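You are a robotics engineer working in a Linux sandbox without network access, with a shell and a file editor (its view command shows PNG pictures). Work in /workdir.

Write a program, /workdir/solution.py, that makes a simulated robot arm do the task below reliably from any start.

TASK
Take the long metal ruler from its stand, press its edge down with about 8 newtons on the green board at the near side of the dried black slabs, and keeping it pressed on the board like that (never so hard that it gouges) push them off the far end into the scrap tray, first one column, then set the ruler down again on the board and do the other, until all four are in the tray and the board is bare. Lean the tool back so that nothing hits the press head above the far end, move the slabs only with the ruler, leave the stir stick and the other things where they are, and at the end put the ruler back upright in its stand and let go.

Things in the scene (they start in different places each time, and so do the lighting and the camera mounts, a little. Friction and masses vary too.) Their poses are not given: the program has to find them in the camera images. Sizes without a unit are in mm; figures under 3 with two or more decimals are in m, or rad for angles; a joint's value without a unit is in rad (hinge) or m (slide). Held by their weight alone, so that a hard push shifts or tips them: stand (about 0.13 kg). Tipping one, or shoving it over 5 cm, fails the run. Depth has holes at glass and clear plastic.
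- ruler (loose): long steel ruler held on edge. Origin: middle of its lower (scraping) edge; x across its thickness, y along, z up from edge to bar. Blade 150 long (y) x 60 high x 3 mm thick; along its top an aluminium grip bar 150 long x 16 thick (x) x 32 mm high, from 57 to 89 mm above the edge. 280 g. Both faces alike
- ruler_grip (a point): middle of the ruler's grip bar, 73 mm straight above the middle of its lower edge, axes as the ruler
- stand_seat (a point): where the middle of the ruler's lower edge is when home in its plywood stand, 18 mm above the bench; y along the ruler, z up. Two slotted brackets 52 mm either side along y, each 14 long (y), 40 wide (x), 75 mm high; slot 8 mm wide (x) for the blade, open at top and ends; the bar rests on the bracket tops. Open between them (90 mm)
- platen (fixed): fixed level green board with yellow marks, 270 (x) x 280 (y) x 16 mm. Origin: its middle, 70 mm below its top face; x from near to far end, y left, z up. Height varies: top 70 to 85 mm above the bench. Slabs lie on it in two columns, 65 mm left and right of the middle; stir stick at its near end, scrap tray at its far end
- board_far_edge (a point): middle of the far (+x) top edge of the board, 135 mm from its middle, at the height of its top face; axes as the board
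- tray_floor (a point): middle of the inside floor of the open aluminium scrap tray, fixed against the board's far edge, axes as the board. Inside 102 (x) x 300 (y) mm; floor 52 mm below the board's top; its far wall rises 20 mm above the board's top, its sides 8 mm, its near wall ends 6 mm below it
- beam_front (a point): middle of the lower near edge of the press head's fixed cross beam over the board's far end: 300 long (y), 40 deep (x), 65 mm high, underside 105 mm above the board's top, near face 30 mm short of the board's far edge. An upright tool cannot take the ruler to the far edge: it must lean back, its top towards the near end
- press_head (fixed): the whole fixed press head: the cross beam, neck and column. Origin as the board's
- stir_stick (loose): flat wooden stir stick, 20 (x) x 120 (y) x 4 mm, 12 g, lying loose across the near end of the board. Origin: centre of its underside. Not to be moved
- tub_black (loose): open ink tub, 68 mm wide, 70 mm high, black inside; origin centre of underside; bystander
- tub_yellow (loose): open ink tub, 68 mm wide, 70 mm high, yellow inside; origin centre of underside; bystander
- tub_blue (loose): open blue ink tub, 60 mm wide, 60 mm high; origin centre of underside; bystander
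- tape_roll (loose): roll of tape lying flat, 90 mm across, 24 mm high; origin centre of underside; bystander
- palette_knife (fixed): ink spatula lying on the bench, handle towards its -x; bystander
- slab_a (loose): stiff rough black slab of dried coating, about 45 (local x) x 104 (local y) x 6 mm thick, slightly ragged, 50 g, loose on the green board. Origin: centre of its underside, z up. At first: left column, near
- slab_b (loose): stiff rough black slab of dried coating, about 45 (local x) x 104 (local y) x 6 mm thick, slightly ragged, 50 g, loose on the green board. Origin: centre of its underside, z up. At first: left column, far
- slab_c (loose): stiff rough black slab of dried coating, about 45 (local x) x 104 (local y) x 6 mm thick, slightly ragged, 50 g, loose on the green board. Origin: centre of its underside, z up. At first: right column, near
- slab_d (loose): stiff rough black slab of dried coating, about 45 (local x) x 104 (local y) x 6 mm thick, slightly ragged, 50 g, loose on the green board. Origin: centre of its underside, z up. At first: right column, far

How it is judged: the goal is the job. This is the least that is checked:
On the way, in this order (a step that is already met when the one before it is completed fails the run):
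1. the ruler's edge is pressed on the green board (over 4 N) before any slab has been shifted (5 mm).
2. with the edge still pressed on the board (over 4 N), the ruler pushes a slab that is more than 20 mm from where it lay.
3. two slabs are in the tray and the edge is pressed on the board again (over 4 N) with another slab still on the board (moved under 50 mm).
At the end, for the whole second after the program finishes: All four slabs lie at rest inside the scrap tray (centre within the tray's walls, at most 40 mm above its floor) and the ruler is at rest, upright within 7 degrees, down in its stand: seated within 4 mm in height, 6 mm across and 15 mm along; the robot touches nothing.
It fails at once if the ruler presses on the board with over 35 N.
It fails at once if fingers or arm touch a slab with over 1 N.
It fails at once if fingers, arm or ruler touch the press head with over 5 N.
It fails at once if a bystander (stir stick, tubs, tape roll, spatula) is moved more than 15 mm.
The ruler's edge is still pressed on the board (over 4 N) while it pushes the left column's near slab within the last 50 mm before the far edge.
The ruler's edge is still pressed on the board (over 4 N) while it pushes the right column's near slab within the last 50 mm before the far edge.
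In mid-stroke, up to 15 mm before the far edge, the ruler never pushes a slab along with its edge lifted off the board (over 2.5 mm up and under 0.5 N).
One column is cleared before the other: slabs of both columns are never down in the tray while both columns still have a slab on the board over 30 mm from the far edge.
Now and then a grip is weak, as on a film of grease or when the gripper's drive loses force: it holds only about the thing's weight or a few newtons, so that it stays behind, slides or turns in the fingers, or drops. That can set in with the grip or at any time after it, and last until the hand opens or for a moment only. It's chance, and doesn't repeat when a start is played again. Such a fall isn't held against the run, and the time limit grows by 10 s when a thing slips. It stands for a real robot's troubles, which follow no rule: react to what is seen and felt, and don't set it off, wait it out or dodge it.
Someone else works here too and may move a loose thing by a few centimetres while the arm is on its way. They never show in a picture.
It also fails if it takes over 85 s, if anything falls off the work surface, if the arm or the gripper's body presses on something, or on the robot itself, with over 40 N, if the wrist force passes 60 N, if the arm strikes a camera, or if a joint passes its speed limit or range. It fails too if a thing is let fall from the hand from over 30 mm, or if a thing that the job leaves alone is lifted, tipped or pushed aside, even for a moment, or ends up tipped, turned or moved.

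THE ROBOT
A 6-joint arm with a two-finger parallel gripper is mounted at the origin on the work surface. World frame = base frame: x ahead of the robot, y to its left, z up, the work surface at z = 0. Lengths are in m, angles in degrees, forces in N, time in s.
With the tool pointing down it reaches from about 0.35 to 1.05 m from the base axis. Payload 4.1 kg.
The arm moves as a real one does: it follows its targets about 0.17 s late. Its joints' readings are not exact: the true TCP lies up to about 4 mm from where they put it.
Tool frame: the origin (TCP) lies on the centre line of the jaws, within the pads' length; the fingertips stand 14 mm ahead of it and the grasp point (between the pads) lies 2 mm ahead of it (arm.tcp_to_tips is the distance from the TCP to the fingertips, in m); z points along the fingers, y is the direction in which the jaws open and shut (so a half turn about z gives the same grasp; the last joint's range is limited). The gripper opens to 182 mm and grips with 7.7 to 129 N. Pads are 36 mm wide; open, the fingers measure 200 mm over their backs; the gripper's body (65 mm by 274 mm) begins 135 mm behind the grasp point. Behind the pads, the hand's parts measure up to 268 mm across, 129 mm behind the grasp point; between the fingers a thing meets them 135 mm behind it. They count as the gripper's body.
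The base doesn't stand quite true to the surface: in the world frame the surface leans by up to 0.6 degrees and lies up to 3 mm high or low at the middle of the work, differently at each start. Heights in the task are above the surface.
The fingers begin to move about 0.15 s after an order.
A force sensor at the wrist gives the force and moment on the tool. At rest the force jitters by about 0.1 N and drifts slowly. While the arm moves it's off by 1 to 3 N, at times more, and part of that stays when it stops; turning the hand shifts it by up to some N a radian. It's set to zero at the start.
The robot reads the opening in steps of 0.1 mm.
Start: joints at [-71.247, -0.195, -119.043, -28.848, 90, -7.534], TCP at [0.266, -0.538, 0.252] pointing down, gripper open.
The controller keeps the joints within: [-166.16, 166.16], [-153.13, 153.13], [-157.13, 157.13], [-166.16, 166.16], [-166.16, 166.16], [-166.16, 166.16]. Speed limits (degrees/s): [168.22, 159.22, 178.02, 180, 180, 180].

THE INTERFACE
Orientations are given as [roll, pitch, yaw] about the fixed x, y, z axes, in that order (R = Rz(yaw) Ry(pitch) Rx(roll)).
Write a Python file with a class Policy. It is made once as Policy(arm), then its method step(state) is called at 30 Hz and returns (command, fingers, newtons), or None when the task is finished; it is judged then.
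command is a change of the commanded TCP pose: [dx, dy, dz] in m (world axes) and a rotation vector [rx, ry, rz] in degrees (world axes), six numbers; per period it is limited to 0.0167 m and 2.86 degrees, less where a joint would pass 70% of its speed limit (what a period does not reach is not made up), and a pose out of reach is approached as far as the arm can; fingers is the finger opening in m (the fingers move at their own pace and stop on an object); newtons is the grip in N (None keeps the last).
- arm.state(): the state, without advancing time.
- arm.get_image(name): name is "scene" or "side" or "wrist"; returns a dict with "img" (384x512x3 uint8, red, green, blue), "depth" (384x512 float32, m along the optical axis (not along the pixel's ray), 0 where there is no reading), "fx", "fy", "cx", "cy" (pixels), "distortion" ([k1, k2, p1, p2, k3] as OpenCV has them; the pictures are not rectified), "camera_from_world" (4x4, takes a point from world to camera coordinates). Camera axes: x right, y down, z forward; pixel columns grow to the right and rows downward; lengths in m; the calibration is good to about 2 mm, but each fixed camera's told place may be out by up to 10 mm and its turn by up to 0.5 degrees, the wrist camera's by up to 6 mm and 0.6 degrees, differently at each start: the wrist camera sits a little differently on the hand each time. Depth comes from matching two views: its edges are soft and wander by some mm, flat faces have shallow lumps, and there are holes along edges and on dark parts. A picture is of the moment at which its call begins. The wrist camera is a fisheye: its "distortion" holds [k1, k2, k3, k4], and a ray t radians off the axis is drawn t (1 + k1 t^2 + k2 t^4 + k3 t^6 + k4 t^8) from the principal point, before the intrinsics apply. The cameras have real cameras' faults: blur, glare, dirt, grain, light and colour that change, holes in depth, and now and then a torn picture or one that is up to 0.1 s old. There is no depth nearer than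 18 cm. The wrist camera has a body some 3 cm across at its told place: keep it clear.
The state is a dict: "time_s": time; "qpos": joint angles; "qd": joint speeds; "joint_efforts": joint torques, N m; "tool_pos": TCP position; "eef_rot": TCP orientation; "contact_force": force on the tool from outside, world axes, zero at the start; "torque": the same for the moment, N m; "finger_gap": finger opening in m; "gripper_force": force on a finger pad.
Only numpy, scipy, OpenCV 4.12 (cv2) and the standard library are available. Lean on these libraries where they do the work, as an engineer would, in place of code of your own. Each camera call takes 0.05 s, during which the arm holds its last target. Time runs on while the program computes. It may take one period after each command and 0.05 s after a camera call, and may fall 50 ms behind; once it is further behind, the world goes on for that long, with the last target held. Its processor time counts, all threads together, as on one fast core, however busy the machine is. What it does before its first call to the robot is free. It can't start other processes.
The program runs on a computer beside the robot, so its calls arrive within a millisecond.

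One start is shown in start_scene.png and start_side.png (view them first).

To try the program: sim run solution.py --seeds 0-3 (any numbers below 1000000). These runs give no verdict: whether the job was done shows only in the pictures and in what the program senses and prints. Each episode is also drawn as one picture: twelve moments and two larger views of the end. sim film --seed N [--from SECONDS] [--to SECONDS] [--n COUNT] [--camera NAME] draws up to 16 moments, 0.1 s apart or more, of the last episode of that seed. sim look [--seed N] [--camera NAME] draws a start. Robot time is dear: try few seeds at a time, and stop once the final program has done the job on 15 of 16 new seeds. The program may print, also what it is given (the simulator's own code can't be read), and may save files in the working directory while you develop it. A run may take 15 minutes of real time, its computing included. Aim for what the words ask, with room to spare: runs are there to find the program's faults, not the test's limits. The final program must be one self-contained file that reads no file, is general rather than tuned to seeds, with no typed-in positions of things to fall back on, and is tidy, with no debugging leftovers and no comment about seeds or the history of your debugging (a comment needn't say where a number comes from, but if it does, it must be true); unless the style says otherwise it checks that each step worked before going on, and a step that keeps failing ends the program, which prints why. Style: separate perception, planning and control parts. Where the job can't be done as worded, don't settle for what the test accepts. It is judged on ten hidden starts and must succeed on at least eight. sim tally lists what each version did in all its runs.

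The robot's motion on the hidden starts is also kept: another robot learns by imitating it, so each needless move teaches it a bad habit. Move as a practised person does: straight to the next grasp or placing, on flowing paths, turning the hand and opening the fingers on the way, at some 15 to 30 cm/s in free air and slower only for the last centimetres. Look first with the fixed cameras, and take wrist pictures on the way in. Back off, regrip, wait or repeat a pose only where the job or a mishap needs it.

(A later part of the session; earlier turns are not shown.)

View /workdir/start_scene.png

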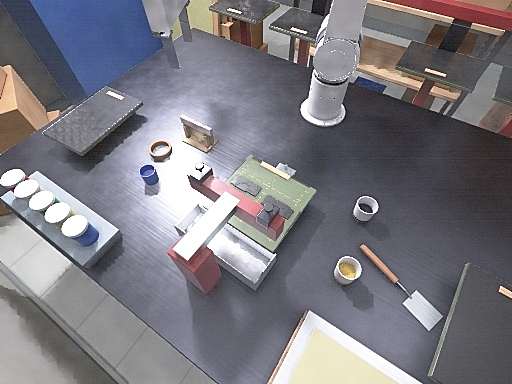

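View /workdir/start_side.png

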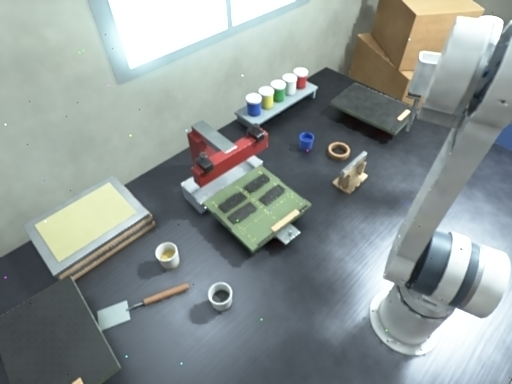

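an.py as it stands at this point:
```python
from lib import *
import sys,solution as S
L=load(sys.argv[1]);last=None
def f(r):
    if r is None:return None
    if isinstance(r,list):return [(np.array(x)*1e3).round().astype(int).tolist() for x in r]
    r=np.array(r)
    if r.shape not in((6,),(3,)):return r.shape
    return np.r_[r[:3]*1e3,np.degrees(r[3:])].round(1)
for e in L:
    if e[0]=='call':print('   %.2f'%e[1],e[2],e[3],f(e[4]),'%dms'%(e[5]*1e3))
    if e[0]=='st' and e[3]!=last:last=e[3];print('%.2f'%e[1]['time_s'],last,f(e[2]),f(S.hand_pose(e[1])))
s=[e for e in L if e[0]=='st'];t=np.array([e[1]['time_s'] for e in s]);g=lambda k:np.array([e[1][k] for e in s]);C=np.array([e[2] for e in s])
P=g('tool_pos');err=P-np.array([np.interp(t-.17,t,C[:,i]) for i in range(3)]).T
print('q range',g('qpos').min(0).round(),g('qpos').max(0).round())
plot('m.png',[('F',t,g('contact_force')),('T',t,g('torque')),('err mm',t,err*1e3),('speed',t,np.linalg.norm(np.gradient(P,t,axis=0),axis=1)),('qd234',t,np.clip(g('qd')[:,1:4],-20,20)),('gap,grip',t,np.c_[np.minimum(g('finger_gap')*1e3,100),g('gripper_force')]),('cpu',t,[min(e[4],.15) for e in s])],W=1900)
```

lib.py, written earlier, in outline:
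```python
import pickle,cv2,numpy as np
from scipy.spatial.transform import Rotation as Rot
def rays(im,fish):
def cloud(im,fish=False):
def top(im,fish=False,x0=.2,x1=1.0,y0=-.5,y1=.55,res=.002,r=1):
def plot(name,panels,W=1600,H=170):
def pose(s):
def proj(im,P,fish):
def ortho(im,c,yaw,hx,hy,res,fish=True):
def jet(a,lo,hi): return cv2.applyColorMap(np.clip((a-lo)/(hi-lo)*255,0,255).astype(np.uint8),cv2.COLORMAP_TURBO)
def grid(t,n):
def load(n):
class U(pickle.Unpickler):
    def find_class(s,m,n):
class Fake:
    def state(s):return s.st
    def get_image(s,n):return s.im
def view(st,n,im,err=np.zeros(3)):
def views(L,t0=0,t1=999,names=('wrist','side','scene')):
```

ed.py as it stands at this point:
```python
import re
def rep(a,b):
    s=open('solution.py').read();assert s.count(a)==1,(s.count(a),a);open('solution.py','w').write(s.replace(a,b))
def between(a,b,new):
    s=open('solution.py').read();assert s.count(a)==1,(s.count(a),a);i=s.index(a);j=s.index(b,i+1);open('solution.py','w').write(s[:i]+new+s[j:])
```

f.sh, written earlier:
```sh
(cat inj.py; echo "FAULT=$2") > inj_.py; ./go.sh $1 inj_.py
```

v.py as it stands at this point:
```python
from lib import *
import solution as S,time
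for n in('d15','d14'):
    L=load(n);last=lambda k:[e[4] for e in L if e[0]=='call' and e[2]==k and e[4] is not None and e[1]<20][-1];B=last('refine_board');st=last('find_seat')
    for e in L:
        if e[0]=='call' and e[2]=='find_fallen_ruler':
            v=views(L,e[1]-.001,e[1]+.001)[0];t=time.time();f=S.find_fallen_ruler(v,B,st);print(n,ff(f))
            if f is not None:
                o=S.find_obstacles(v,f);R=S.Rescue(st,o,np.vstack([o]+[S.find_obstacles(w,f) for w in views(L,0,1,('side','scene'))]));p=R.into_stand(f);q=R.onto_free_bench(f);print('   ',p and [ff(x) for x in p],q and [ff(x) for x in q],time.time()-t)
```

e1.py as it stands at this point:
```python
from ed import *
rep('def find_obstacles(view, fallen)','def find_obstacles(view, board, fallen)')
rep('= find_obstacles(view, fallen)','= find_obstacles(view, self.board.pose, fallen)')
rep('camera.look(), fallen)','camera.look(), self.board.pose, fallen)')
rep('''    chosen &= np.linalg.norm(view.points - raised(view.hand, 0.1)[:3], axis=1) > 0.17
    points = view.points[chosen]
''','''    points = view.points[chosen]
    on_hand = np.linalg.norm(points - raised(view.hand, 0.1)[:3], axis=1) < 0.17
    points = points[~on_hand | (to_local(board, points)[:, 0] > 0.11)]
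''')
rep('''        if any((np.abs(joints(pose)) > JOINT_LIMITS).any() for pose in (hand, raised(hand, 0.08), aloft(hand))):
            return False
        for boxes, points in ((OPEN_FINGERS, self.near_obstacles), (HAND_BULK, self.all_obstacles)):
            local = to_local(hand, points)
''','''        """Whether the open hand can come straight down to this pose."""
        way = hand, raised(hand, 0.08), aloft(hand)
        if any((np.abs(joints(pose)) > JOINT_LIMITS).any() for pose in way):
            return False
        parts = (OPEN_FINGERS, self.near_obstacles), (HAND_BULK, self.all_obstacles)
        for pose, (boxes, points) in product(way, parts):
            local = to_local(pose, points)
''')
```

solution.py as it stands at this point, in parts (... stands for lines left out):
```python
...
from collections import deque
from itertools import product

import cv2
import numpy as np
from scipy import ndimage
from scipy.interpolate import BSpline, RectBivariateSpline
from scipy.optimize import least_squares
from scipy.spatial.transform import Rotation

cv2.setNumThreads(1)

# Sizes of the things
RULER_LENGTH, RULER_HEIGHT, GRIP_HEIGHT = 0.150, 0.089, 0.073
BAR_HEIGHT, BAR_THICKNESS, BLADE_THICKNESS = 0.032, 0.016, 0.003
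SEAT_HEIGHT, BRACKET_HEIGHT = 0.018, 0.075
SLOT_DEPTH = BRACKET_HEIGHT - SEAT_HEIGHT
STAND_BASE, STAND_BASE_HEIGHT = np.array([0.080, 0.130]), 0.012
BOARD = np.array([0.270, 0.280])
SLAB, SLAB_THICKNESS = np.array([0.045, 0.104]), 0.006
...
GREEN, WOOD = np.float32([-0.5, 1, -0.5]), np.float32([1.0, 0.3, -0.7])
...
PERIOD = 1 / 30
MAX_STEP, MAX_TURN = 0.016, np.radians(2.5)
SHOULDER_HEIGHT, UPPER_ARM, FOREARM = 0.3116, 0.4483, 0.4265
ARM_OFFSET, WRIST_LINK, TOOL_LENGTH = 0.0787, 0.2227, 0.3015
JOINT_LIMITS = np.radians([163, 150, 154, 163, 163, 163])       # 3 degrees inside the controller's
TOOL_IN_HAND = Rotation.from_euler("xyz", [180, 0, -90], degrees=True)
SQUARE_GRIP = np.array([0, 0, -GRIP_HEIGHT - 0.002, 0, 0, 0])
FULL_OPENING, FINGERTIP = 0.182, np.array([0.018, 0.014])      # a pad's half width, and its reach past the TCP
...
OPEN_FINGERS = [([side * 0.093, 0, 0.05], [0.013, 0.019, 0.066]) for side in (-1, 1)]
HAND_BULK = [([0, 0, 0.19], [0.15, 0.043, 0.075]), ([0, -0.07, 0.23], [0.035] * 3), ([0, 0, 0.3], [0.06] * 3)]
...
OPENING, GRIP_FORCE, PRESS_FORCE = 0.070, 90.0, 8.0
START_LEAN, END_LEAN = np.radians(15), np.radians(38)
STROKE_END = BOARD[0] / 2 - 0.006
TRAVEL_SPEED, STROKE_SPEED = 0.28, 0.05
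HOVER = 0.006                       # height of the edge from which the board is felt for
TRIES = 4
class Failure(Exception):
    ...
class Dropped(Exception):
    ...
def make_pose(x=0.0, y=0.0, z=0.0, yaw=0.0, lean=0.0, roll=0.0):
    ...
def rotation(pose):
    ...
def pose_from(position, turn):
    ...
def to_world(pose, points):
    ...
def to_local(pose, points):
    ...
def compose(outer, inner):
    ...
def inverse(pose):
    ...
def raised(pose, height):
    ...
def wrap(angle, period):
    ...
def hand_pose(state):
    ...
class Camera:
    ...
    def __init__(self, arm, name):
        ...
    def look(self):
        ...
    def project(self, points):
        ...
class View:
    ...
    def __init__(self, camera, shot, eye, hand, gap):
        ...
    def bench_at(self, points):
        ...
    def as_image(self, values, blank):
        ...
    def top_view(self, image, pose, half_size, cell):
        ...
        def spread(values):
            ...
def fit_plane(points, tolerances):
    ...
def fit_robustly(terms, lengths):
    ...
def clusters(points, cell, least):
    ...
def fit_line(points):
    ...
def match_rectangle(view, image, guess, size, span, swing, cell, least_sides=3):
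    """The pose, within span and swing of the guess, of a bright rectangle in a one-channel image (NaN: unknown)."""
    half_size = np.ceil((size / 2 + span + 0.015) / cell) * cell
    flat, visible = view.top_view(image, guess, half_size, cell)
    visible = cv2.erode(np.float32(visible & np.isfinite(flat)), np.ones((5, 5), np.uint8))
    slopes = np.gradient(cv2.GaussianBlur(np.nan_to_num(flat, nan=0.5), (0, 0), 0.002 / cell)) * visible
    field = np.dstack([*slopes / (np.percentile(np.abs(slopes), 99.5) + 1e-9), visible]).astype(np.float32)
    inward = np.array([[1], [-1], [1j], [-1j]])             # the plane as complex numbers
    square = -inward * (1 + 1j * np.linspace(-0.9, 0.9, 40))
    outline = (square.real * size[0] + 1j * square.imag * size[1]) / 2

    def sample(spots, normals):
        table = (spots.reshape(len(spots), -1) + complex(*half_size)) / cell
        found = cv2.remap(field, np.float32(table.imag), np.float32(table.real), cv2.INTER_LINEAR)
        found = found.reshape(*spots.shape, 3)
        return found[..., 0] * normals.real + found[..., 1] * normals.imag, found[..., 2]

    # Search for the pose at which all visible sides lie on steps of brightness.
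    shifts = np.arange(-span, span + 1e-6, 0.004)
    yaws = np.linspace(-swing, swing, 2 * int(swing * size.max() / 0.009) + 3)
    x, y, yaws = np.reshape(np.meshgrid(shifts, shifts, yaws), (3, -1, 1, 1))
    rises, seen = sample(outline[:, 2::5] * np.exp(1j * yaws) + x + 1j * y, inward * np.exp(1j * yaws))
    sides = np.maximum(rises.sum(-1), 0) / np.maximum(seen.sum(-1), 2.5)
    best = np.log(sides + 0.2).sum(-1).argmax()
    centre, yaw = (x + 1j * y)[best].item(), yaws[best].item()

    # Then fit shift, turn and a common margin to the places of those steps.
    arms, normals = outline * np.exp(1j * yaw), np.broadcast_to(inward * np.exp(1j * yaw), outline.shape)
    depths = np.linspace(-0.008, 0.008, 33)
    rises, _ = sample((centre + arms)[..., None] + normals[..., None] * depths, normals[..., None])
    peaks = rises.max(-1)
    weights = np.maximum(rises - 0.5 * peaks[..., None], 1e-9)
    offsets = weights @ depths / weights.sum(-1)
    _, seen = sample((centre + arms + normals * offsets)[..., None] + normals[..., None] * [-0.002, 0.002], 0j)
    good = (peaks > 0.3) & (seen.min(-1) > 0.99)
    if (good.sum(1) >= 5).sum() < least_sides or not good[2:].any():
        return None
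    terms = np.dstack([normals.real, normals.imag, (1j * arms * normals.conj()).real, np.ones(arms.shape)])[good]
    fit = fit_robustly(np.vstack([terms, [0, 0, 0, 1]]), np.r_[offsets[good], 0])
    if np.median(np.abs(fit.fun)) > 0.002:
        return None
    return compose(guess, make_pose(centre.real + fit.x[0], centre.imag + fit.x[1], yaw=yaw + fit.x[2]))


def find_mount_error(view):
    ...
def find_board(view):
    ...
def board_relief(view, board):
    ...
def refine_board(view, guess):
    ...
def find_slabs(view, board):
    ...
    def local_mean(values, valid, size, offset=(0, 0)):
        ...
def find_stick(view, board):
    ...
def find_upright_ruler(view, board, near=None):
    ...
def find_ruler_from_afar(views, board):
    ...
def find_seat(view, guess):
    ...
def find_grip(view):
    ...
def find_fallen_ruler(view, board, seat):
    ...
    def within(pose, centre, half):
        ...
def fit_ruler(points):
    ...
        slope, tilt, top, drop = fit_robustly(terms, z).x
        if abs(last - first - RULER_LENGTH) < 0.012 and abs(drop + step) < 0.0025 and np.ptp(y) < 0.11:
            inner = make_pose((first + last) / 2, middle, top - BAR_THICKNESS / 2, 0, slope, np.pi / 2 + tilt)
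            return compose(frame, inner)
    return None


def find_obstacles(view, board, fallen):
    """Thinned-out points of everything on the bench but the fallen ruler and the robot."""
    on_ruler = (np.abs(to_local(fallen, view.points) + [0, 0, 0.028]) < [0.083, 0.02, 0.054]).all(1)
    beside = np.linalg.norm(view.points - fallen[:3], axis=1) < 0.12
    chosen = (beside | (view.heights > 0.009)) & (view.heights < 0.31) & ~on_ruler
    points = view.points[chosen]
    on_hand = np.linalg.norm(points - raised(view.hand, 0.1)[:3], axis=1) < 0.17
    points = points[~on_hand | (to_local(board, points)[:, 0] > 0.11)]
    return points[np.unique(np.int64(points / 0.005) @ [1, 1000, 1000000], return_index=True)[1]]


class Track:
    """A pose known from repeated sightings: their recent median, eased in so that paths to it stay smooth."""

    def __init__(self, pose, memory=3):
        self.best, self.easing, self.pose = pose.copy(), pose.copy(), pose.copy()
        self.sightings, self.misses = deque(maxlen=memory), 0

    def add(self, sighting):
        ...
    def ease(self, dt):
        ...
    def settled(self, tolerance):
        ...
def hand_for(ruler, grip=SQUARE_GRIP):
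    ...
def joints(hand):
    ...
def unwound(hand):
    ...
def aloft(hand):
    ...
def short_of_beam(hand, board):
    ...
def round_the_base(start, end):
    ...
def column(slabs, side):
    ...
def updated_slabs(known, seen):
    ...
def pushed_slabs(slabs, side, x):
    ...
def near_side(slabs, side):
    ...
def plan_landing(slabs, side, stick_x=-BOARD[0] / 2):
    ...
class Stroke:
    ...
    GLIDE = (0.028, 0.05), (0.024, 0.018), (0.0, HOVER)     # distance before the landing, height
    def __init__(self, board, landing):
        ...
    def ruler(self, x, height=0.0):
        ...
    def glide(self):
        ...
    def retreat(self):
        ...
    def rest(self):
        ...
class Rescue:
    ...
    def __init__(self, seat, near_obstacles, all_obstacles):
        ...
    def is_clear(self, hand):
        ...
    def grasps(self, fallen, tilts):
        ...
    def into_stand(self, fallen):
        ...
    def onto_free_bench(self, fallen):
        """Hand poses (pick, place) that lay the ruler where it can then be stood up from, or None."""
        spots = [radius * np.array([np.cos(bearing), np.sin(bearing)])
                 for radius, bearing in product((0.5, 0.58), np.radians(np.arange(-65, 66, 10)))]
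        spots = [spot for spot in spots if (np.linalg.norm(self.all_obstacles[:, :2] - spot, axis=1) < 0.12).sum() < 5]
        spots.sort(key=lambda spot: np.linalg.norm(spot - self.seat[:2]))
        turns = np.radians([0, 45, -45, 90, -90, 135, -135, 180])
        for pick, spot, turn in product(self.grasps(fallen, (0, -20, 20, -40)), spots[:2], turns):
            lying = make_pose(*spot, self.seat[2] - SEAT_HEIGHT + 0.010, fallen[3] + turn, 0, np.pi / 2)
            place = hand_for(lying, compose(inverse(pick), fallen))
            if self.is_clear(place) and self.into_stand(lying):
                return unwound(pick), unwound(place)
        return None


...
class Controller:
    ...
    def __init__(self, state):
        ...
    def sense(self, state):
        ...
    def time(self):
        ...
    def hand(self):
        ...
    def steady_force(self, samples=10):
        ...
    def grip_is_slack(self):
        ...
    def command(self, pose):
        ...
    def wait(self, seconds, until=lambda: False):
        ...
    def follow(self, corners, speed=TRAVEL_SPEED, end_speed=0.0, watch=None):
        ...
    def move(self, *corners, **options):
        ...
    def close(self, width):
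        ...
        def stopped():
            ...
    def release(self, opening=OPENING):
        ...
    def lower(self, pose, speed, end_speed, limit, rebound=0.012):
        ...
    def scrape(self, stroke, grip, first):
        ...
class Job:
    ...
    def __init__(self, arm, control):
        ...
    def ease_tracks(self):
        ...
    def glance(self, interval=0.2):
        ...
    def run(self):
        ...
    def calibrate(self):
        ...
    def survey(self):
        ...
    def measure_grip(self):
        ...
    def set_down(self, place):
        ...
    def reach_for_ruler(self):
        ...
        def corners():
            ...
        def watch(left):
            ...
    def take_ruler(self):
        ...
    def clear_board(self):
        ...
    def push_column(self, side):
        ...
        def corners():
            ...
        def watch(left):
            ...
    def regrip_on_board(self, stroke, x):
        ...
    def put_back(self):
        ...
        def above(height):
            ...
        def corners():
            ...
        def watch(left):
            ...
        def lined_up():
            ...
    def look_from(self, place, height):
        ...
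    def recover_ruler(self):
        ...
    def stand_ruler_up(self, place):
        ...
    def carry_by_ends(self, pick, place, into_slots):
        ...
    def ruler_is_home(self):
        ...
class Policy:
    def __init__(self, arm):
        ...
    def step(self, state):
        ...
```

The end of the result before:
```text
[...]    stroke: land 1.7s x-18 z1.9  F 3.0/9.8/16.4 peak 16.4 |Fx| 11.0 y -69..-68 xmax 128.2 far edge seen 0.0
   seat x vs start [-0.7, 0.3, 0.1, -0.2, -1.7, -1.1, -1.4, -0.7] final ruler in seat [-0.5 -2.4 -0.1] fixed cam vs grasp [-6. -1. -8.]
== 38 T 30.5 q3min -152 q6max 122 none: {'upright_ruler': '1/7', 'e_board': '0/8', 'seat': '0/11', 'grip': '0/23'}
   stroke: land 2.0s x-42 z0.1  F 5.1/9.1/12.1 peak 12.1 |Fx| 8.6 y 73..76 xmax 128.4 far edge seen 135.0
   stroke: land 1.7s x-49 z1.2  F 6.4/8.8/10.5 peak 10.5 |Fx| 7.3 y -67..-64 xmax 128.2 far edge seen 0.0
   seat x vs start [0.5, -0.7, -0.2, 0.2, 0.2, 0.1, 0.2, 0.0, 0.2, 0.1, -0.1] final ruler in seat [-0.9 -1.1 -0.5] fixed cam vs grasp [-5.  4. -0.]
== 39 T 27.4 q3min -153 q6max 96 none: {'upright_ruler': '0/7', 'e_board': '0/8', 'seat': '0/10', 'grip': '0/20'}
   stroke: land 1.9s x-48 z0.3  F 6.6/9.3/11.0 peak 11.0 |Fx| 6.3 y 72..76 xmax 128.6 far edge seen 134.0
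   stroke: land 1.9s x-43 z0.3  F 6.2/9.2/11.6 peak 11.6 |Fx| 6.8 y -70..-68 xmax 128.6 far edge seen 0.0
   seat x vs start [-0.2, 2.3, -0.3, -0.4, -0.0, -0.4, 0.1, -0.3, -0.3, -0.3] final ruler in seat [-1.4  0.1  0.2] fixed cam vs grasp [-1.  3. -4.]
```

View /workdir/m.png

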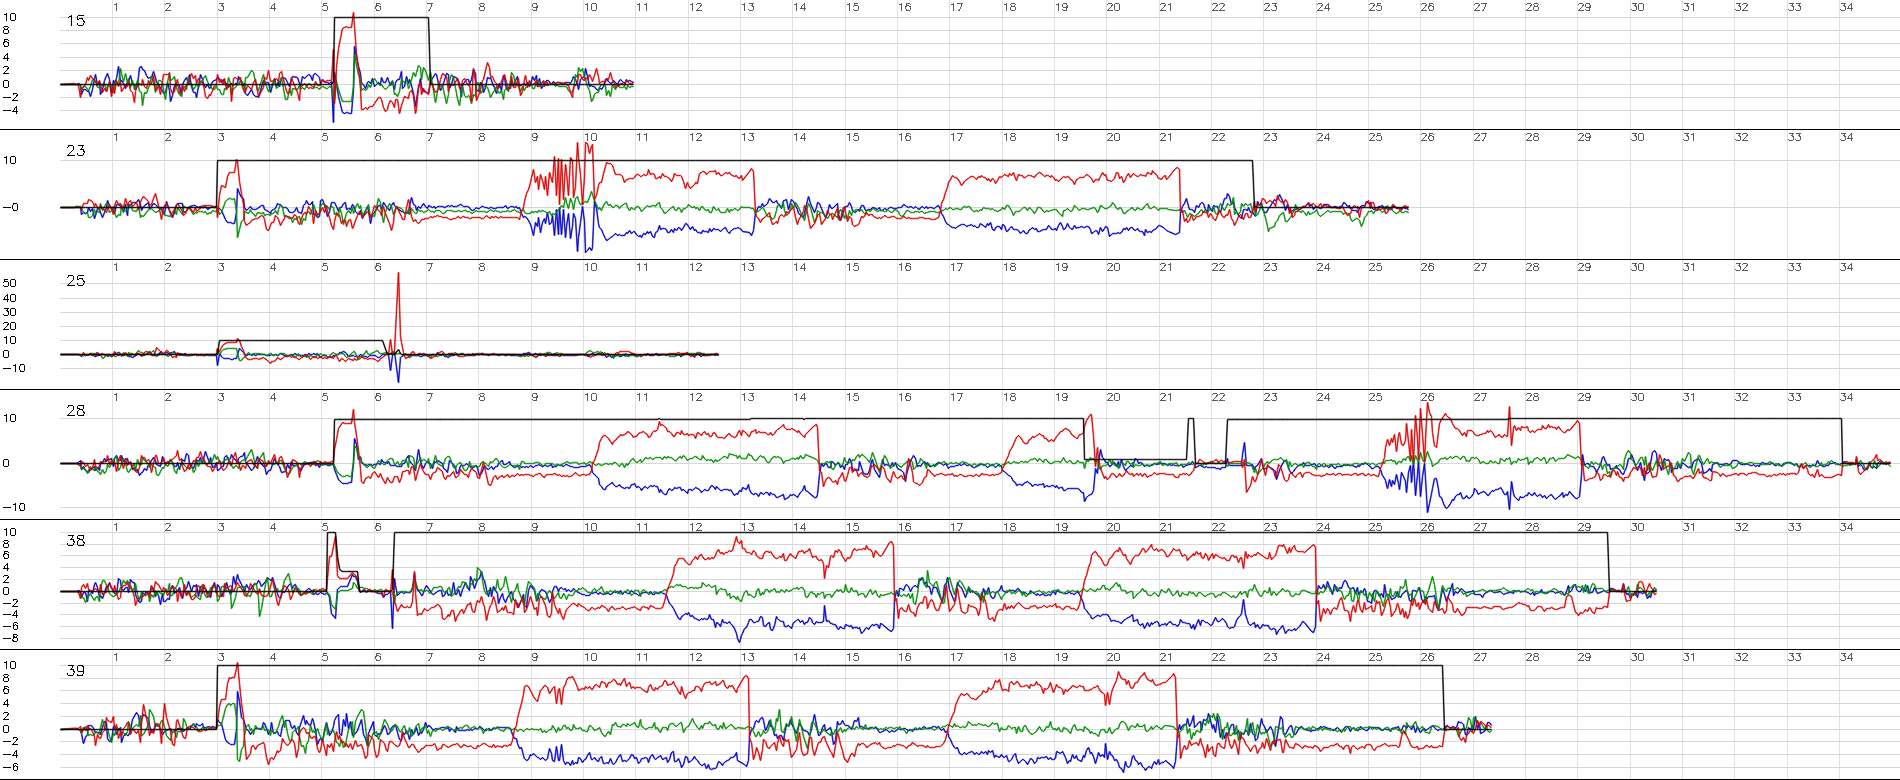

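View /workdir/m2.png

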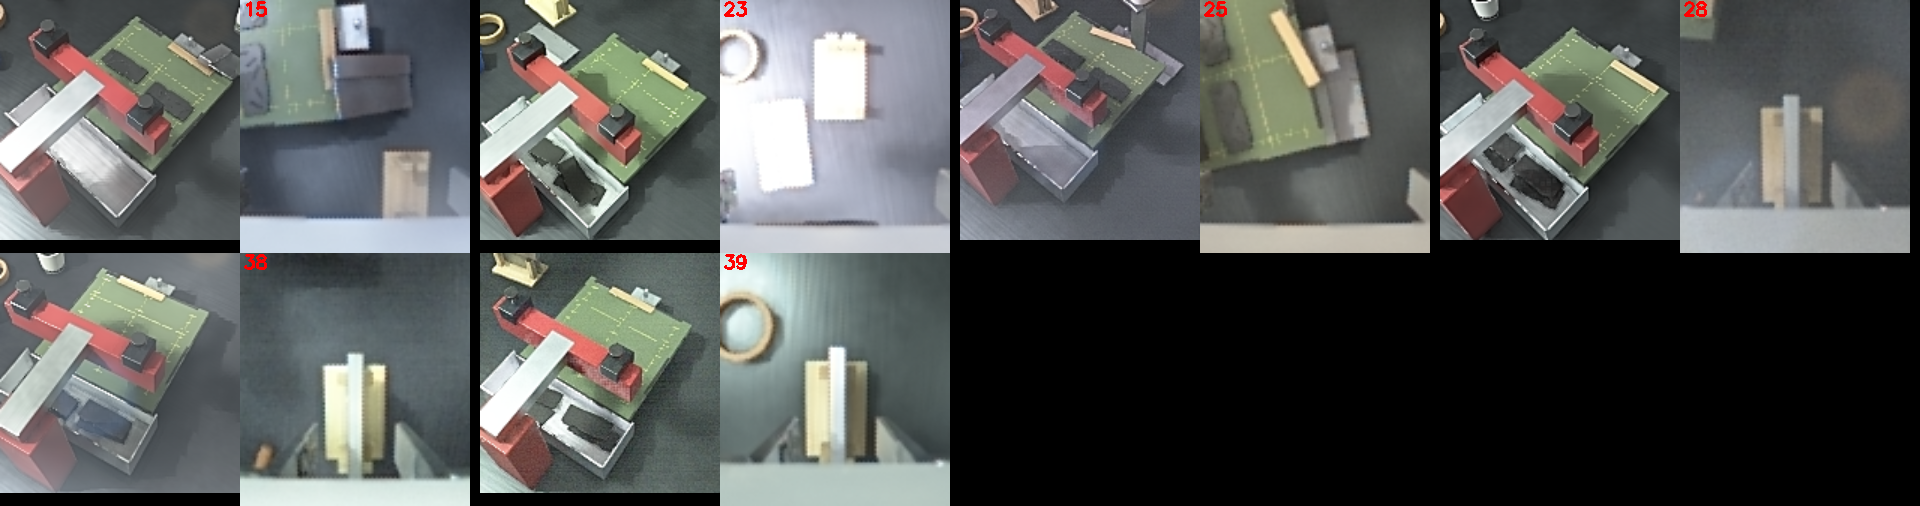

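```bash
cd /workdir; for n in 15 25 38; do python3 an.py $n | awk '$1<6.6' | grep -e upright -e take_ -e seat; done; sed -i '/print(.   bar /,$d' lo.py; python3 lo.py 15 23 28 38 39 | grep out; cat > v.py <<'E'
from lib import *
import solution as S,time
for n in(23,15):
    L=load(n);e=[e for e in L if e[0]=='call' and e[2]=='find_fallen_ruler'][-1];f=e[4];B,st=e[6];O=[e[4] for e in L if e[0]=='call' and e[2]=='find_obstacles'];R=S.Rescue(st,O[0],np.vstack(O));print(ff(f))
    def clear(h):
        print(ff(h),np.degrees(S.joints(h)).round(),[[int((abs(S.to_local(p,P)-c)<hf).all(1).sum()) for bx,P in((S.OPEN_FINGERS,O[0]),(S.HAND_BULK,np.vstack(O))) for c,hf in bx] for p in(h,S.raised(h,.08),S.aloft(h))])
    R.is_clear=clear;list(R.grasps(f,(0,20,40,-20)))
E
python3 v.py
```

```text
   0.20 find_upright_ruler side [397.2 340.9   6.9 -14.6  -0.    0. ] 4ms
   0.20 find_upright_ruler scene [407.8 336.    7.5 -14.2  -0.    0. ] 0ms
0.00 take_ruler/reach_for_ruler/follow [ 265.8 -536.9  251.7   26.3    0.     0.1] [ 265.6 -537.5  251.7   26.3    0.     0.1]
   3.58 find_upright_ruler wrist [414.3 334.3  22.8 -20.9  -0.    0. ] 0ms
   3.80 find_upright_ruler wrist [406.4 339.3  22.8 -13.4  -0.    0. ] 3ms
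   4.02 find_upright_ruler wrist [407.  339.5  23.1 -13.9  -0.    0. ] 0ms
   4.23 find_upright_ruler wrist [407.3 340.8  23.  -14.   -0.    0. ] 4ms
   4.45 find_upright_ruler wrist [406.2 338.9  23.1 -13.7  -0.    0. ] 3ms
   4.67 find_upright_ruler wrist [405.7 338.9  23.2 -12.7  -0.    0. ] 3ms
4.82 take_ruler/close/wait [406.6 339.2  98.1 -13.8   0.    0. ] [407.5 338.9 105.5 -14.1   0.    0. ]
5.32 take_ruler/move/follow [407.  339.5  98.5 -13.8   0.    0. ] [406.8 339.1  99.3 -13.8  -0.   -0. ]
   6.00 find_seat wrist [404.8 336.3  23.  -13.8   0.    0. ] 11ms
   0.20 find_upright_ruler side [ 409.4 -340.4   10.2  -12.2   -0.     0. ] 4ms
   0.20 find_upright_ruler scene [ 414.1 -337.5   11.1  -17.4   -0.     0. ] 0ms
0.00 take_ruler/reach_for_ruler/follow [ 265.9 -537.1  251.7   26.2    0.     0.1] [ 265.6 -537.5  251.7   26.3    0.     0.1]
   1.42 find_upright_ruler wrist [ 416.4 -341.8   21.   -15.7   -0.     0. ] 0ms
   1.63 find_upright_ruler wrist [ 416.4 -342.4   20.9  -15.7   -0.     0. ] 2ms
   1.85 find_upright_ruler wrist [ 417.1 -339.5   21.2  -16.3   -0.     0. ] 3ms
   2.07 find_upright_ruler wrist None 0ms
   2.28 find_upright_ruler wrist [ 416.7 -341.3   22.2  -16.1   -0.     0. ] 4ms
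   2.50 find_upright_ruler wrist [ 415.9 -342.9   22.6  -15.8   -0.     0. ] 3ms
2.62 take_ruler/close/wait [ 416.7 -341.4   96.6  -16.     0.     0. ] [ 416.9 -343.4  102.1  -16.     0.1   -0.1]
3.12 take_ruler/move/follow [ 417.1 -341.7   97.   -16.     0.     0. ] [ 417.3 -341.8   97.9  -16.     0.1   -0.1]
   3.80 find_seat wrist [ 416.1 -343.6   22.9  -16.     0.     0. ] 8ms
   0.20 find_upright_ruler side [401.8 347.   20.    1.4  -0.    0. ] 4ms
   0.20 find_upright_ruler scene [406.5 332.9  10.2   0.7  -0.    0. ] 0ms
0.00 g/take_ruler/reach_for_ruler/follow [ 265.9 -536.9  251.7   26.3    0.     0.1] [ 265.6 -537.5  251.7   26.3    0.     0.1]
   3.42 find_upright_ruler wrist None 0ms
   3.63 find_upright_ruler wrist [410.5 340.3  20.6  -0.6  -0.    0. ] 0ms
   3.85 find_upright_ruler wrist [409.  341.5  20.2   1.3  -0.    0. ] 0ms
   4.07 find_upright_ruler wrist [407.3 343.1  20.2   1.9  -0.    0. ] 0ms
   4.28 find_upright_ruler wrist [408.1 343.   20.2   0.9  -0.    0. ] 0ms
   4.50 find_upright_ruler wrist [407.2 343.6  20.3   1.7  -0.    0. ] 3ms
4.68 g/take_ruler/close/wait [407.7 343.   95.2   1.6   0.    0. ] [408.6 342.7 102.6   1.1   0.1   0. ]
5.18 g/take_ruler/move/follow [408.1 343.3  95.6   1.6   0.    0. ] [407.9 343.   96.7   1.5   0.    0. ]
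5.30 g/take_ruler/set_down/wait [409.3 344.3  97.6   1.6   0.    0. ] [408.  343.   96.6   1.5   0.    0. ]
5.50 g/take_ruler/release/wait [409.3 344.3  97.6   1.6   0.    0. ] [408.  343.   96.6   1.5   0.    0. ]
5.78 g/take_ruler/move/follow [408.9 344.1  97.    1.6   0.    0. ] [407.4 342.3  95.9   1.6  -0.2  -0.2]
5.95 g/take_ruler/close/wait [407.9 343.4  95.5   1.5   0.    0. ] [408.3 342.9  96.6   1.6  -0.1  -0.2]
6.45 g/take_ruler/move/follow [408.3 343.7  95.9   1.5   0.    0. ] [408.9 344.2  97.6   1.6   0.1  -0. ]
15 out x@z [-1.6 -2.7 -2.1 -1.1 -0.2 -1.4 -2.  -1.9 -1.7 -1.6]
23 out x@z [-1.6 -2.5 -1.9 -0.7  0.2 -1.3 -1.4 -0.8 -0.2  0.2]
28 out x@z [-1.1 -3.3 -2.7 -1.4 -0.4 -1.9 -2.3 -2.  -1.7 -1.4]
38 out x@z [0.4 1.3 1.3 1.3 1.3 1.3 1.3 1.3 1.3 1.3]
39 out x@z [-0.9 -2.2 -1.8 -0.8  0.1 -0.8 -1.  -0.5 -0.1  0.2]
[ 554.  -257.7   18.9   84.7   -0.5   89.6]
[ 554.  -257.6   29.9   84.7   -0.5   -0. ] [ -32.   26. -128.  -64.   90.  -27.] [[4, 10, 12, 0, 0], [0, 0, 9, 0, 0], [0, 0, 0, 0, 0]]
[ 554.  -257.6   29.9  -95.3    0.5    0. ] [ -32.   26. -128.  -64.   90.  153.] [[10, 4, 12, 0, 0], [0, 0, 9, 0, 0], [0, 0, 0, 0, 0]]
[ 554.  -257.6   35.2   84.7   -0.5   20. ] [ -28.   28. -111.  -30.   82.  -22.] [[0, 0, 53, 0, 0], [0, 0, 9, 0, 0], [0, 0, 0, 0, 0]]
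[ 554.  -257.6   35.2  -95.3    0.5  -20. ] [ -28.   28. -111.  -30.   82.  158.] [[0, 0, 53, 0, 0], [0, 0, 9, 0, 0], [0, 0, 0, 0, 0]]
[ 554.  -257.6   38.2   84.7   -0.5   40. ] [-26.  38. -89.   1.  77. -16.] [[0, 0, 96, 0, 0], [0, 0, 96, 0, 0], [0, 0, 0, 0, 0]]
[ 554.  -257.6   38.2  -95.3    0.5  -40. ] [-26.  38. -89.   1.  77. 164.] [[0, 0, 96, 0, 0], [0, 0, 96, 0, 0], [0, 0, 0, 0, 0]]
[ 554.  -257.6   35.2   84.7   -0.5  -20. ] [ -37.   35. -140. -103.  100.  -31.] [[1, 1, 1, 0, 0], [0, 0, 0, 0, 0], [0, 0, 0, 0, 0]]
[ 554.  -257.6   35.2  -95.3    0.5   20. ] [ -37.   35. -140. -103.  100.  149.] [[1, 1, 1, 0, 0], [0, 0, 0, 0, 0], [0, 0, 0, 0, 0]]
[ 554.  -257.6   33.9   84.7   -0.5   -0. ] [ -32.   25. -128.  -64.   90.  -27.] [[0, 0, 12, 0, 0], [0, 0, 6, 0, 0], [0, 0, 0, 0, 0]]
[ 554.  -257.6   33.9  -95.3    0.5    0. ] [ -32.   25. -128.  -64.   90.  153.] [[0, 0, 12, 0, 0], [0, 0, 6, 0, 0], [0, 0, 0, 0, 0]]
[ 554.  -257.5   39.2   84.7   -0.5   20. ] [ -28.   27. -110.  -30.   82.  -22.] [[0, 0, 48, 0, 0], [0, 0, 9, 0, 0], [0, 0, 0, 0, 0]]
[ 554.  -257.5   39.2  -95.3    0.5  -20. ] [ -28.   27. -110.  -30.   82.  158.] [[0, 0, 48, 0, 0], [0, 0, 9, 0, 0], [0, 0, 0, 0, 0]]
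[ 554.  -257.5   42.2   84.7   -0.5   40. ] [-26.  38. -89.   1.  77. -16.] [[0, 0, 104, 0, 0], [0, 0, 93, 0, 0], [0, 0, 0, 0, 0]]
[ 554.  -257.5   42.2  -95.3    0.5  -40. ] [-26.  38. -89.   1.  77. 164.] [[0, 0, 104, 0, 0], [0, 0, 93, 0, 0], [0, 0, 0, 0, 0]]
[ 554.  -257.5   39.2   84.7   -0.5  -20. ] [ -37.   35. -140. -102.  100.  -31.] [[0, 0, 1, 0, 0], [0, 0, 0, 0, 0], [0, 0, 0, 0, 0]]
[ 554.  -257.5   39.2  -95.3    0.5   20. ] [ -37.   35. -140. -102.  100.  149.] [[0, 0, 1, 0, 0], [0, 0, 0, 0, 0], [0, 0, 0, 0, 0]]
[418.8 124.8  51.9  -6.1  35.6  88.2]
[412.4 125.4  60.9  -6.1  35.6   0. ] [  15.   76. -160. -180.   78.  107.] [[42, 0, 0, 0, 0], [0, 0, 0, 0, 0], [0, 0, 0, 0, 0]]
[412.4 125.4  60.9 173.9 -35.6   0. ] [  15.   76. -160. -180.   78.  -73.] [[0, 42, 0, 0, 0], [0, 0, 0, 0, 0], [0, 0, 0, 0, 0]]
[409.4 125.8  65.2  -6.1  35.6  20. ] [  -9.   92. -161. -197.  112.   87.] [[32, 0, 0, 0, 0], [0, 0, 0, 0, 0], [0, 0, 0, 0, 0]]
[409.4 125.8  65.2 173.9 -35.6 -20. ] [  -9.   92. -161. -197.  112.  -93.] [[0, 32, 0, 0, 0], [0, 0, 0, 0, 0], [0, 0, 0, 0, 0]]
[407.6 126.   67.6  -6.1  35.6  40. ] [ -29.   93. -165. -182.  140.   60.] [[27, 0, 0, 0, 0], [0, 0, 0, 0, 0], [0, 0, 0, 0, 0]]
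[407.6 126.   67.6 173.9 -35.6 -40. ] [ -29.   93. -165. -182.  140. -120.] [[0, 27, 0, 0, 0], [0, 0, 0, 0, 0], [0, 0, 0, 0, 0]]
[409.4 125.8  65.2  -6.1  35.6 -20. ] [  31.   49. -160. -136.   53.  128.] [[33, 0, 0, 0, 0], [0, 0, 0, 0, 0], [0, 0, 0, 0, 0]]
[409.4 125.8  65.2 173.9 -35.6  20. ] [  31.   49. -160. -136.   53.  -52.] [[0, 33, 0, 3, 0], [0, 0, 0, 1, 0], [0, 0, 0, 0, 0]]
[410.1 125.7  64.1  -6.1  35.6   0. ] [  15.   76. -161. -180.   78.  107.] [[37, 0, 0, 0, 0], [0, 0, 0, 0, 0], [0, 0, 0, 0, 0]]
[410.1 125.7  64.1 173.9 -35.6   0. ] [  15.   76. -161. -180.   78.  -73.] [[0, 37, 0, 0, 0], [0, 0, 0, 0, 0], [0, 0, 0, 0, 0]]
[407.  126.   68.4  -6.1  35.6  20. ] [ -10.   92. -161. -198.  112.   87.] [[25, 0, 0, 0, 0], [0, 0, 0, 0, 0], [0, 0, 0, 0, 0]]
[407.  126.   68.4 173.9 -35.6 -20. ] [ -10.   92. -161. -198.  112.  -93.] [[0, 25, 0, 0, 0], [0, 0, 0, 0, 0], [0, 0, 0, 0, 0]]
[405.3 126.2  70.9  -6.1  35.6  40. ] [ -30.   94. -166. -183.  140.   60.] [[14, 0, 0, 0, 0], [0, 0, 0, 0, 0], [0, 0, 0, 0, 0]]
[405.3 126.2  70.9 173.9 -35.6 -40. ] [ -30.   94. -166. -183.  140. -120.] [[0, 14, 0, 0, 0], [0, 0, 0, 0, 0], [0, 0, 0, 0, 0]]
[407.  126.   68.4  -6.1  35.6 -20. ] [  31.   48. -160. -135.   53.  128.] [[25, 0, 0, 0, 0], [0, 0, 0, 0, 0], [0, 0, 0, 0, 0]]
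[407.  126.   68.4 173.9 -35.6  20. ] [  31.   48. -160. -135.   53.  -52.] [[0, 25, 0, 3, 0], [0, 0, 0, 1, 0], [0, 0, 0, 0, 0]]
```

```bash
cd /workdir; cat > v.py <<'E'
from lib import *
import solution as S,time
L=load(23);e=[e for e in L if e[0]=='call' and e[2]=='find_fallen_ruler'][-1];f=e[4];B,st=e[6];O=[S.find_obstacles(v,B,f) for v in views(L,e[1]-.001)[:3]];R=S.Rescue(st,O[0],np.vstack(O))
for o in O:print([int((np.linalg.norm(o[:,:2]-.5*np.array([np.cos(b),np.sin(b)]),axis=1)<.12).sum()) for b in np.radians(np.arange(-65,66,10))])
t=time.time();print(R.into_stand(f),R.onto_free_bench(f),time.time()-t)
for y in(1,-1):
  for r in(30,50,70,-30):
    h=S.compose(st,S.make_pose(0,0,.085,y*np.pi/2,0,y*np.radians(r)));print(ff(h),np.degrees(S.joints(h)).round(),[[int((abs(S.to_local(p,P)-c)<hf).all(1).sum()) for bx,P in((S.OPEN_FINGERS,O[0]),(S.HAND_BULK,np.vstack(O))) for c,hf in bx] for p in(h,S.raised(h,.08),S.aloft(h))])
E
python3 v.py; sed -i 's/(beside | (view.heights > 0.009))/(beside | (view.heights > (0.009 if view.camera.on_wrist else 0.018)))/' solution.py; python3 v.py | head -4
```

```text
[0, 117, 440, 641, 425, 258, 47, 0, 0, 0, 0, 0, 0, 0]
[9, 139, 503, 650, 538, 939, 1747, 2054, 1300, 472, 403, 377, 7, 5]
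[16, 124, 420, 564, 460, 796, 1426, 1733, 1206, 376, 398, 399, 20, 1]
None None 0.1010890007019043
[ 409.1 -344.   115.    79.    -0.    30. ] [ -41.   17. -111.  -12.   76.  -26.] [[0, 0, 0, 0, 0], [0, 0, 0, 0, 0], [0, 0, 0, 0, 0]]
[ 409.1 -344.   115.    79.    -0.    50. ] [-37.  30. -92.  15.  70. -18.] [[0, 0, 12, 4, 0], [0, 0, 2, 0, 0], [0, 0, 0, 0, 0]]
[ 409.1 -344.   115.    79.    -0.    70. ] [-36.  47. -70.  41.  67.  -9.] [[0, 0, 6, 0, 0], [0, 0, 10, 1, 0], [0, 0, 0, 0, 0]]
[ 409.1 -344.   115.    79.    -0.   -30. ] [ -61.   23. -155. -108.  113.  -46.] [[0, 0, 5, 0, 0], [0, 0, 0, 0, 0], [0, 0, 0, 0, 0]]
[ 409.1 -344.   115.  -101.    -0.   -30. ] [ -41.   17. -111.  -12.   76.  154.] [[0, 0, 0, 0, 0], [0, 0, 0, 0, 0], [0, 0, 0, 0, 0]]
[ 409.1 -344.   115.  -101.    -0.   -50. ] [-37.  30. -92.  15.  70. 162.] [[0, 0, 12, 0, 0], [0, 0, 2, 0, 0], [0, 0, 0, 0, 0]]
[ 409.1 -344.   115.  -101.    -0.   -70. ] [-36.  47. -70.  41.  67. 171.] [[0, 0, 6, 0, 0], [0, 0, 10, 0, 0], [0, 0, 0, 0, 0]]
[ 409.1 -344.   115.  -101.    -0.    30. ] [ -61.   23. -155. -108.  113.  134.] [[0, 0, 5, 0, 0], [0, 0, 0, 0, 0], [0, 0, 0, 0, 0]]
[0, 117, 440, 641, 425, 258, 47, 0, 0, 0, 0, 0, 0, 0]
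[0, 81, 302, 455, 468, 902, 1693, 2000, 1264, 433, 346, 333, 0, 0]
[5, 69, 245, 399, 390, 777, 1410, 1715, 1164, 345, 351, 351, 9, 0]
None None 16.56337594985962
```

```bash
cd /workdir; cat > e1.py <<'E'
from ed import *
between('def find_obstacles','class Track','''def find_obstacles(view, board, fallen):
    """Thinned-out points of what stands on the bench, less the fallen ruler, the hand and stray depth readings."""
    cell, floor = (0.005, 0.009) if view.camera.on_wrist else (0.012, 0.018)
    on_ruler = (np.abs(to_local(fallen, view.points) + [0, 0, 0.028]) < [0.083, 0.02, 0.054]).all(1)
    beside = np.linalg.norm(view.points - fallen[:3], axis=1) < 0.12
    points = view.points[(beside | (view.heights > floor)) & (view.heights < 0.31) & ~on_ruler]
    on_hand = np.linalg.norm(points - raised(view.hand, 0.1)[:3], axis=1) < 0.17
    points = points[~on_hand | (to_local(board, points)[:, 0] > 0.11)]
    thinned = points[np.unique(np.int64(points / cell) @ [1, 1000, 1000000], return_index=True)[1]]
    return thinned[KDTree(points).query_ball_point(thinned, 0.012, return_length=True) >= 12]


''')
rep('from scipy.spatial.transform','from scipy.spatial import KDTree\nfrom scipy.spatial.transform')
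between('        for pick, spot, turn in','        return None','''        picks = list(self.grasps(fallen, (0, -20, 20, -40)))
        for spot, turn in product(spots[:2], turns):
            lying = make_pose(*spot, self.seat[2] - SEAT_HEIGHT + 0.010, fallen[3] + turn, 0, np.pi / 2)
            moves = ((pick, hand_for(lying, compose(inverse(pick), fallen))) for pick in picks)
            move = next((move for move in moves if self.is_clear(move[1])), None)
            if move and self.into_stand(lying):
                return tuple(map(unwound, move))
''')
E
python3 e1.py; python3 v.py; bash f.sh 23 "('put_back/follow',1,1.45,.4,'drop')"; bash f.sh 27 "('put_back/follow',1,.9,.4,'drop')"; bash f.sh 34 "('push_column/follow',1,.05,.4,'drop')"; bash f.sh 41 "('push_column/follow',1,.85,.4,'drop')";  python3 sm.py 23 27 34 41 >/dev/null
```

View /workdir/m2.png

```text
[0, 82, 337, 544, 364, 243, 42, 0, 0, 0, 0, 0, 0, 0]
[0, 14, 41, 73, 71, 201, 381, 436, 263, 79, 71, 71, 0, 0]
[0, 8, 30, 53, 45, 146, 276, 327, 217, 50, 79, 79, 3, 0]
None (array([ 0.554 , -0.2576,  0.0352,  1.4782, -0.0079, -0.3491]), array([ 0.2114, -0.4532,  0.0383,  1.4782,  0.    , -0.3419])) 0.09797835350036621
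[ 409.1 -344.   115.    79.    -0.    30. ] [ -41.   17. -111.  -12.   76.  -26.] [[0, 0, 0, 0, 0], [0, 0, 0, 0, 0], [0, 0, 0, 0, 0]]
[ 409.1 -344.   115.    79.    -0.    50. ] [-37.  30. -92.  15.  70. -18.] [[0, 0, 0, 0, 0], [0, 0, 0, 0, 0], [0, 0, 0, 0, 0]]
[ 409.1 -344.   115.    79.    -0.    70. ] [-36.  47. -70.  41.  67.  -9.] [[0, 0, 0, 0, 0], [0, 0, 0, 0, 0], [0, 0, 0, 0, 0]]
[ 409.1 -344.   115.    79.    -0.   -30. ] [ -61.   23. -155. -108.  113.  -46.] [[0, 0, 0, 0, 0], [0, 0, 0, 0, 0], [0, 0, 0, 0, 0]]
[ 409.1 -344.   115.  -101.    -0.   -30. ] [ -41.   17. -111.  -12.   76.  154.] [[0, 0, 0, 0, 0], [0, 0, 0, 0, 0], [0, 0, 0, 0, 0]]
[ 409.1 -344.   115.  -101.    -0.   -50. ] [-37.  30. -92.  15.  70. 162.] [[0, 0, 0, 0, 0], [0, 0, 0, 0, 0], [0, 0, 0, 0, 0]]
[ 409.1 -344.   115.  -101.    -0.   -70. ] [-36.  47. -70.  41.  67. 171.] [[0, 0, 0, 0, 0], [0, 0, 0, 0, 0], [0, 0, 0, 0, 0]]
[ 409.1 -344.   115.  -101.    -0.    30. ] [ -61.   23. -155. -108.  113.  134.] [[0, 0, 0, 0, 0], [0, 0, 0, 0, 0], [0, 0, 0, 0, 0]]
seed 23: ran (58.18 s, 0.05 s of it while the program computed)
  peaks : {'wrist_N': 20.45, 'joint_speed': 0.41}
    The ruler has dropped out of the fingers.
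seed 23 drawn, picture: /workdir/pics/film_76_23.png
1 run
seed 27: ran (56.37 s)
  peaks : {'wrist_N': 11.09, 'joint_speed': 0.7}
    The ruler has dropped out of the fingers.
seed 27 drawn, picture: /workdir/pics/film_77_27.png
1 run
seed 34: ran (33.38 s)
  peaks : {'wrist_N': 11.39, 'joint_speed': 0.36}
    The ruler has dropped out of the fingers.
seed 34 drawn, picture: /workdir/pics/film_78_34.png
1 run
seed 41: ran (10.58 s)
  peaks : {'wrist_N': 9.79, 'joint_speed': 0.28}
    The ruler has dropped out of the fingers.
    Stopped: the fallen ruler lies where the hand cannot take it
seed 41 drawn, picture: /workdir/pics/film_79_41.png
1 run
```

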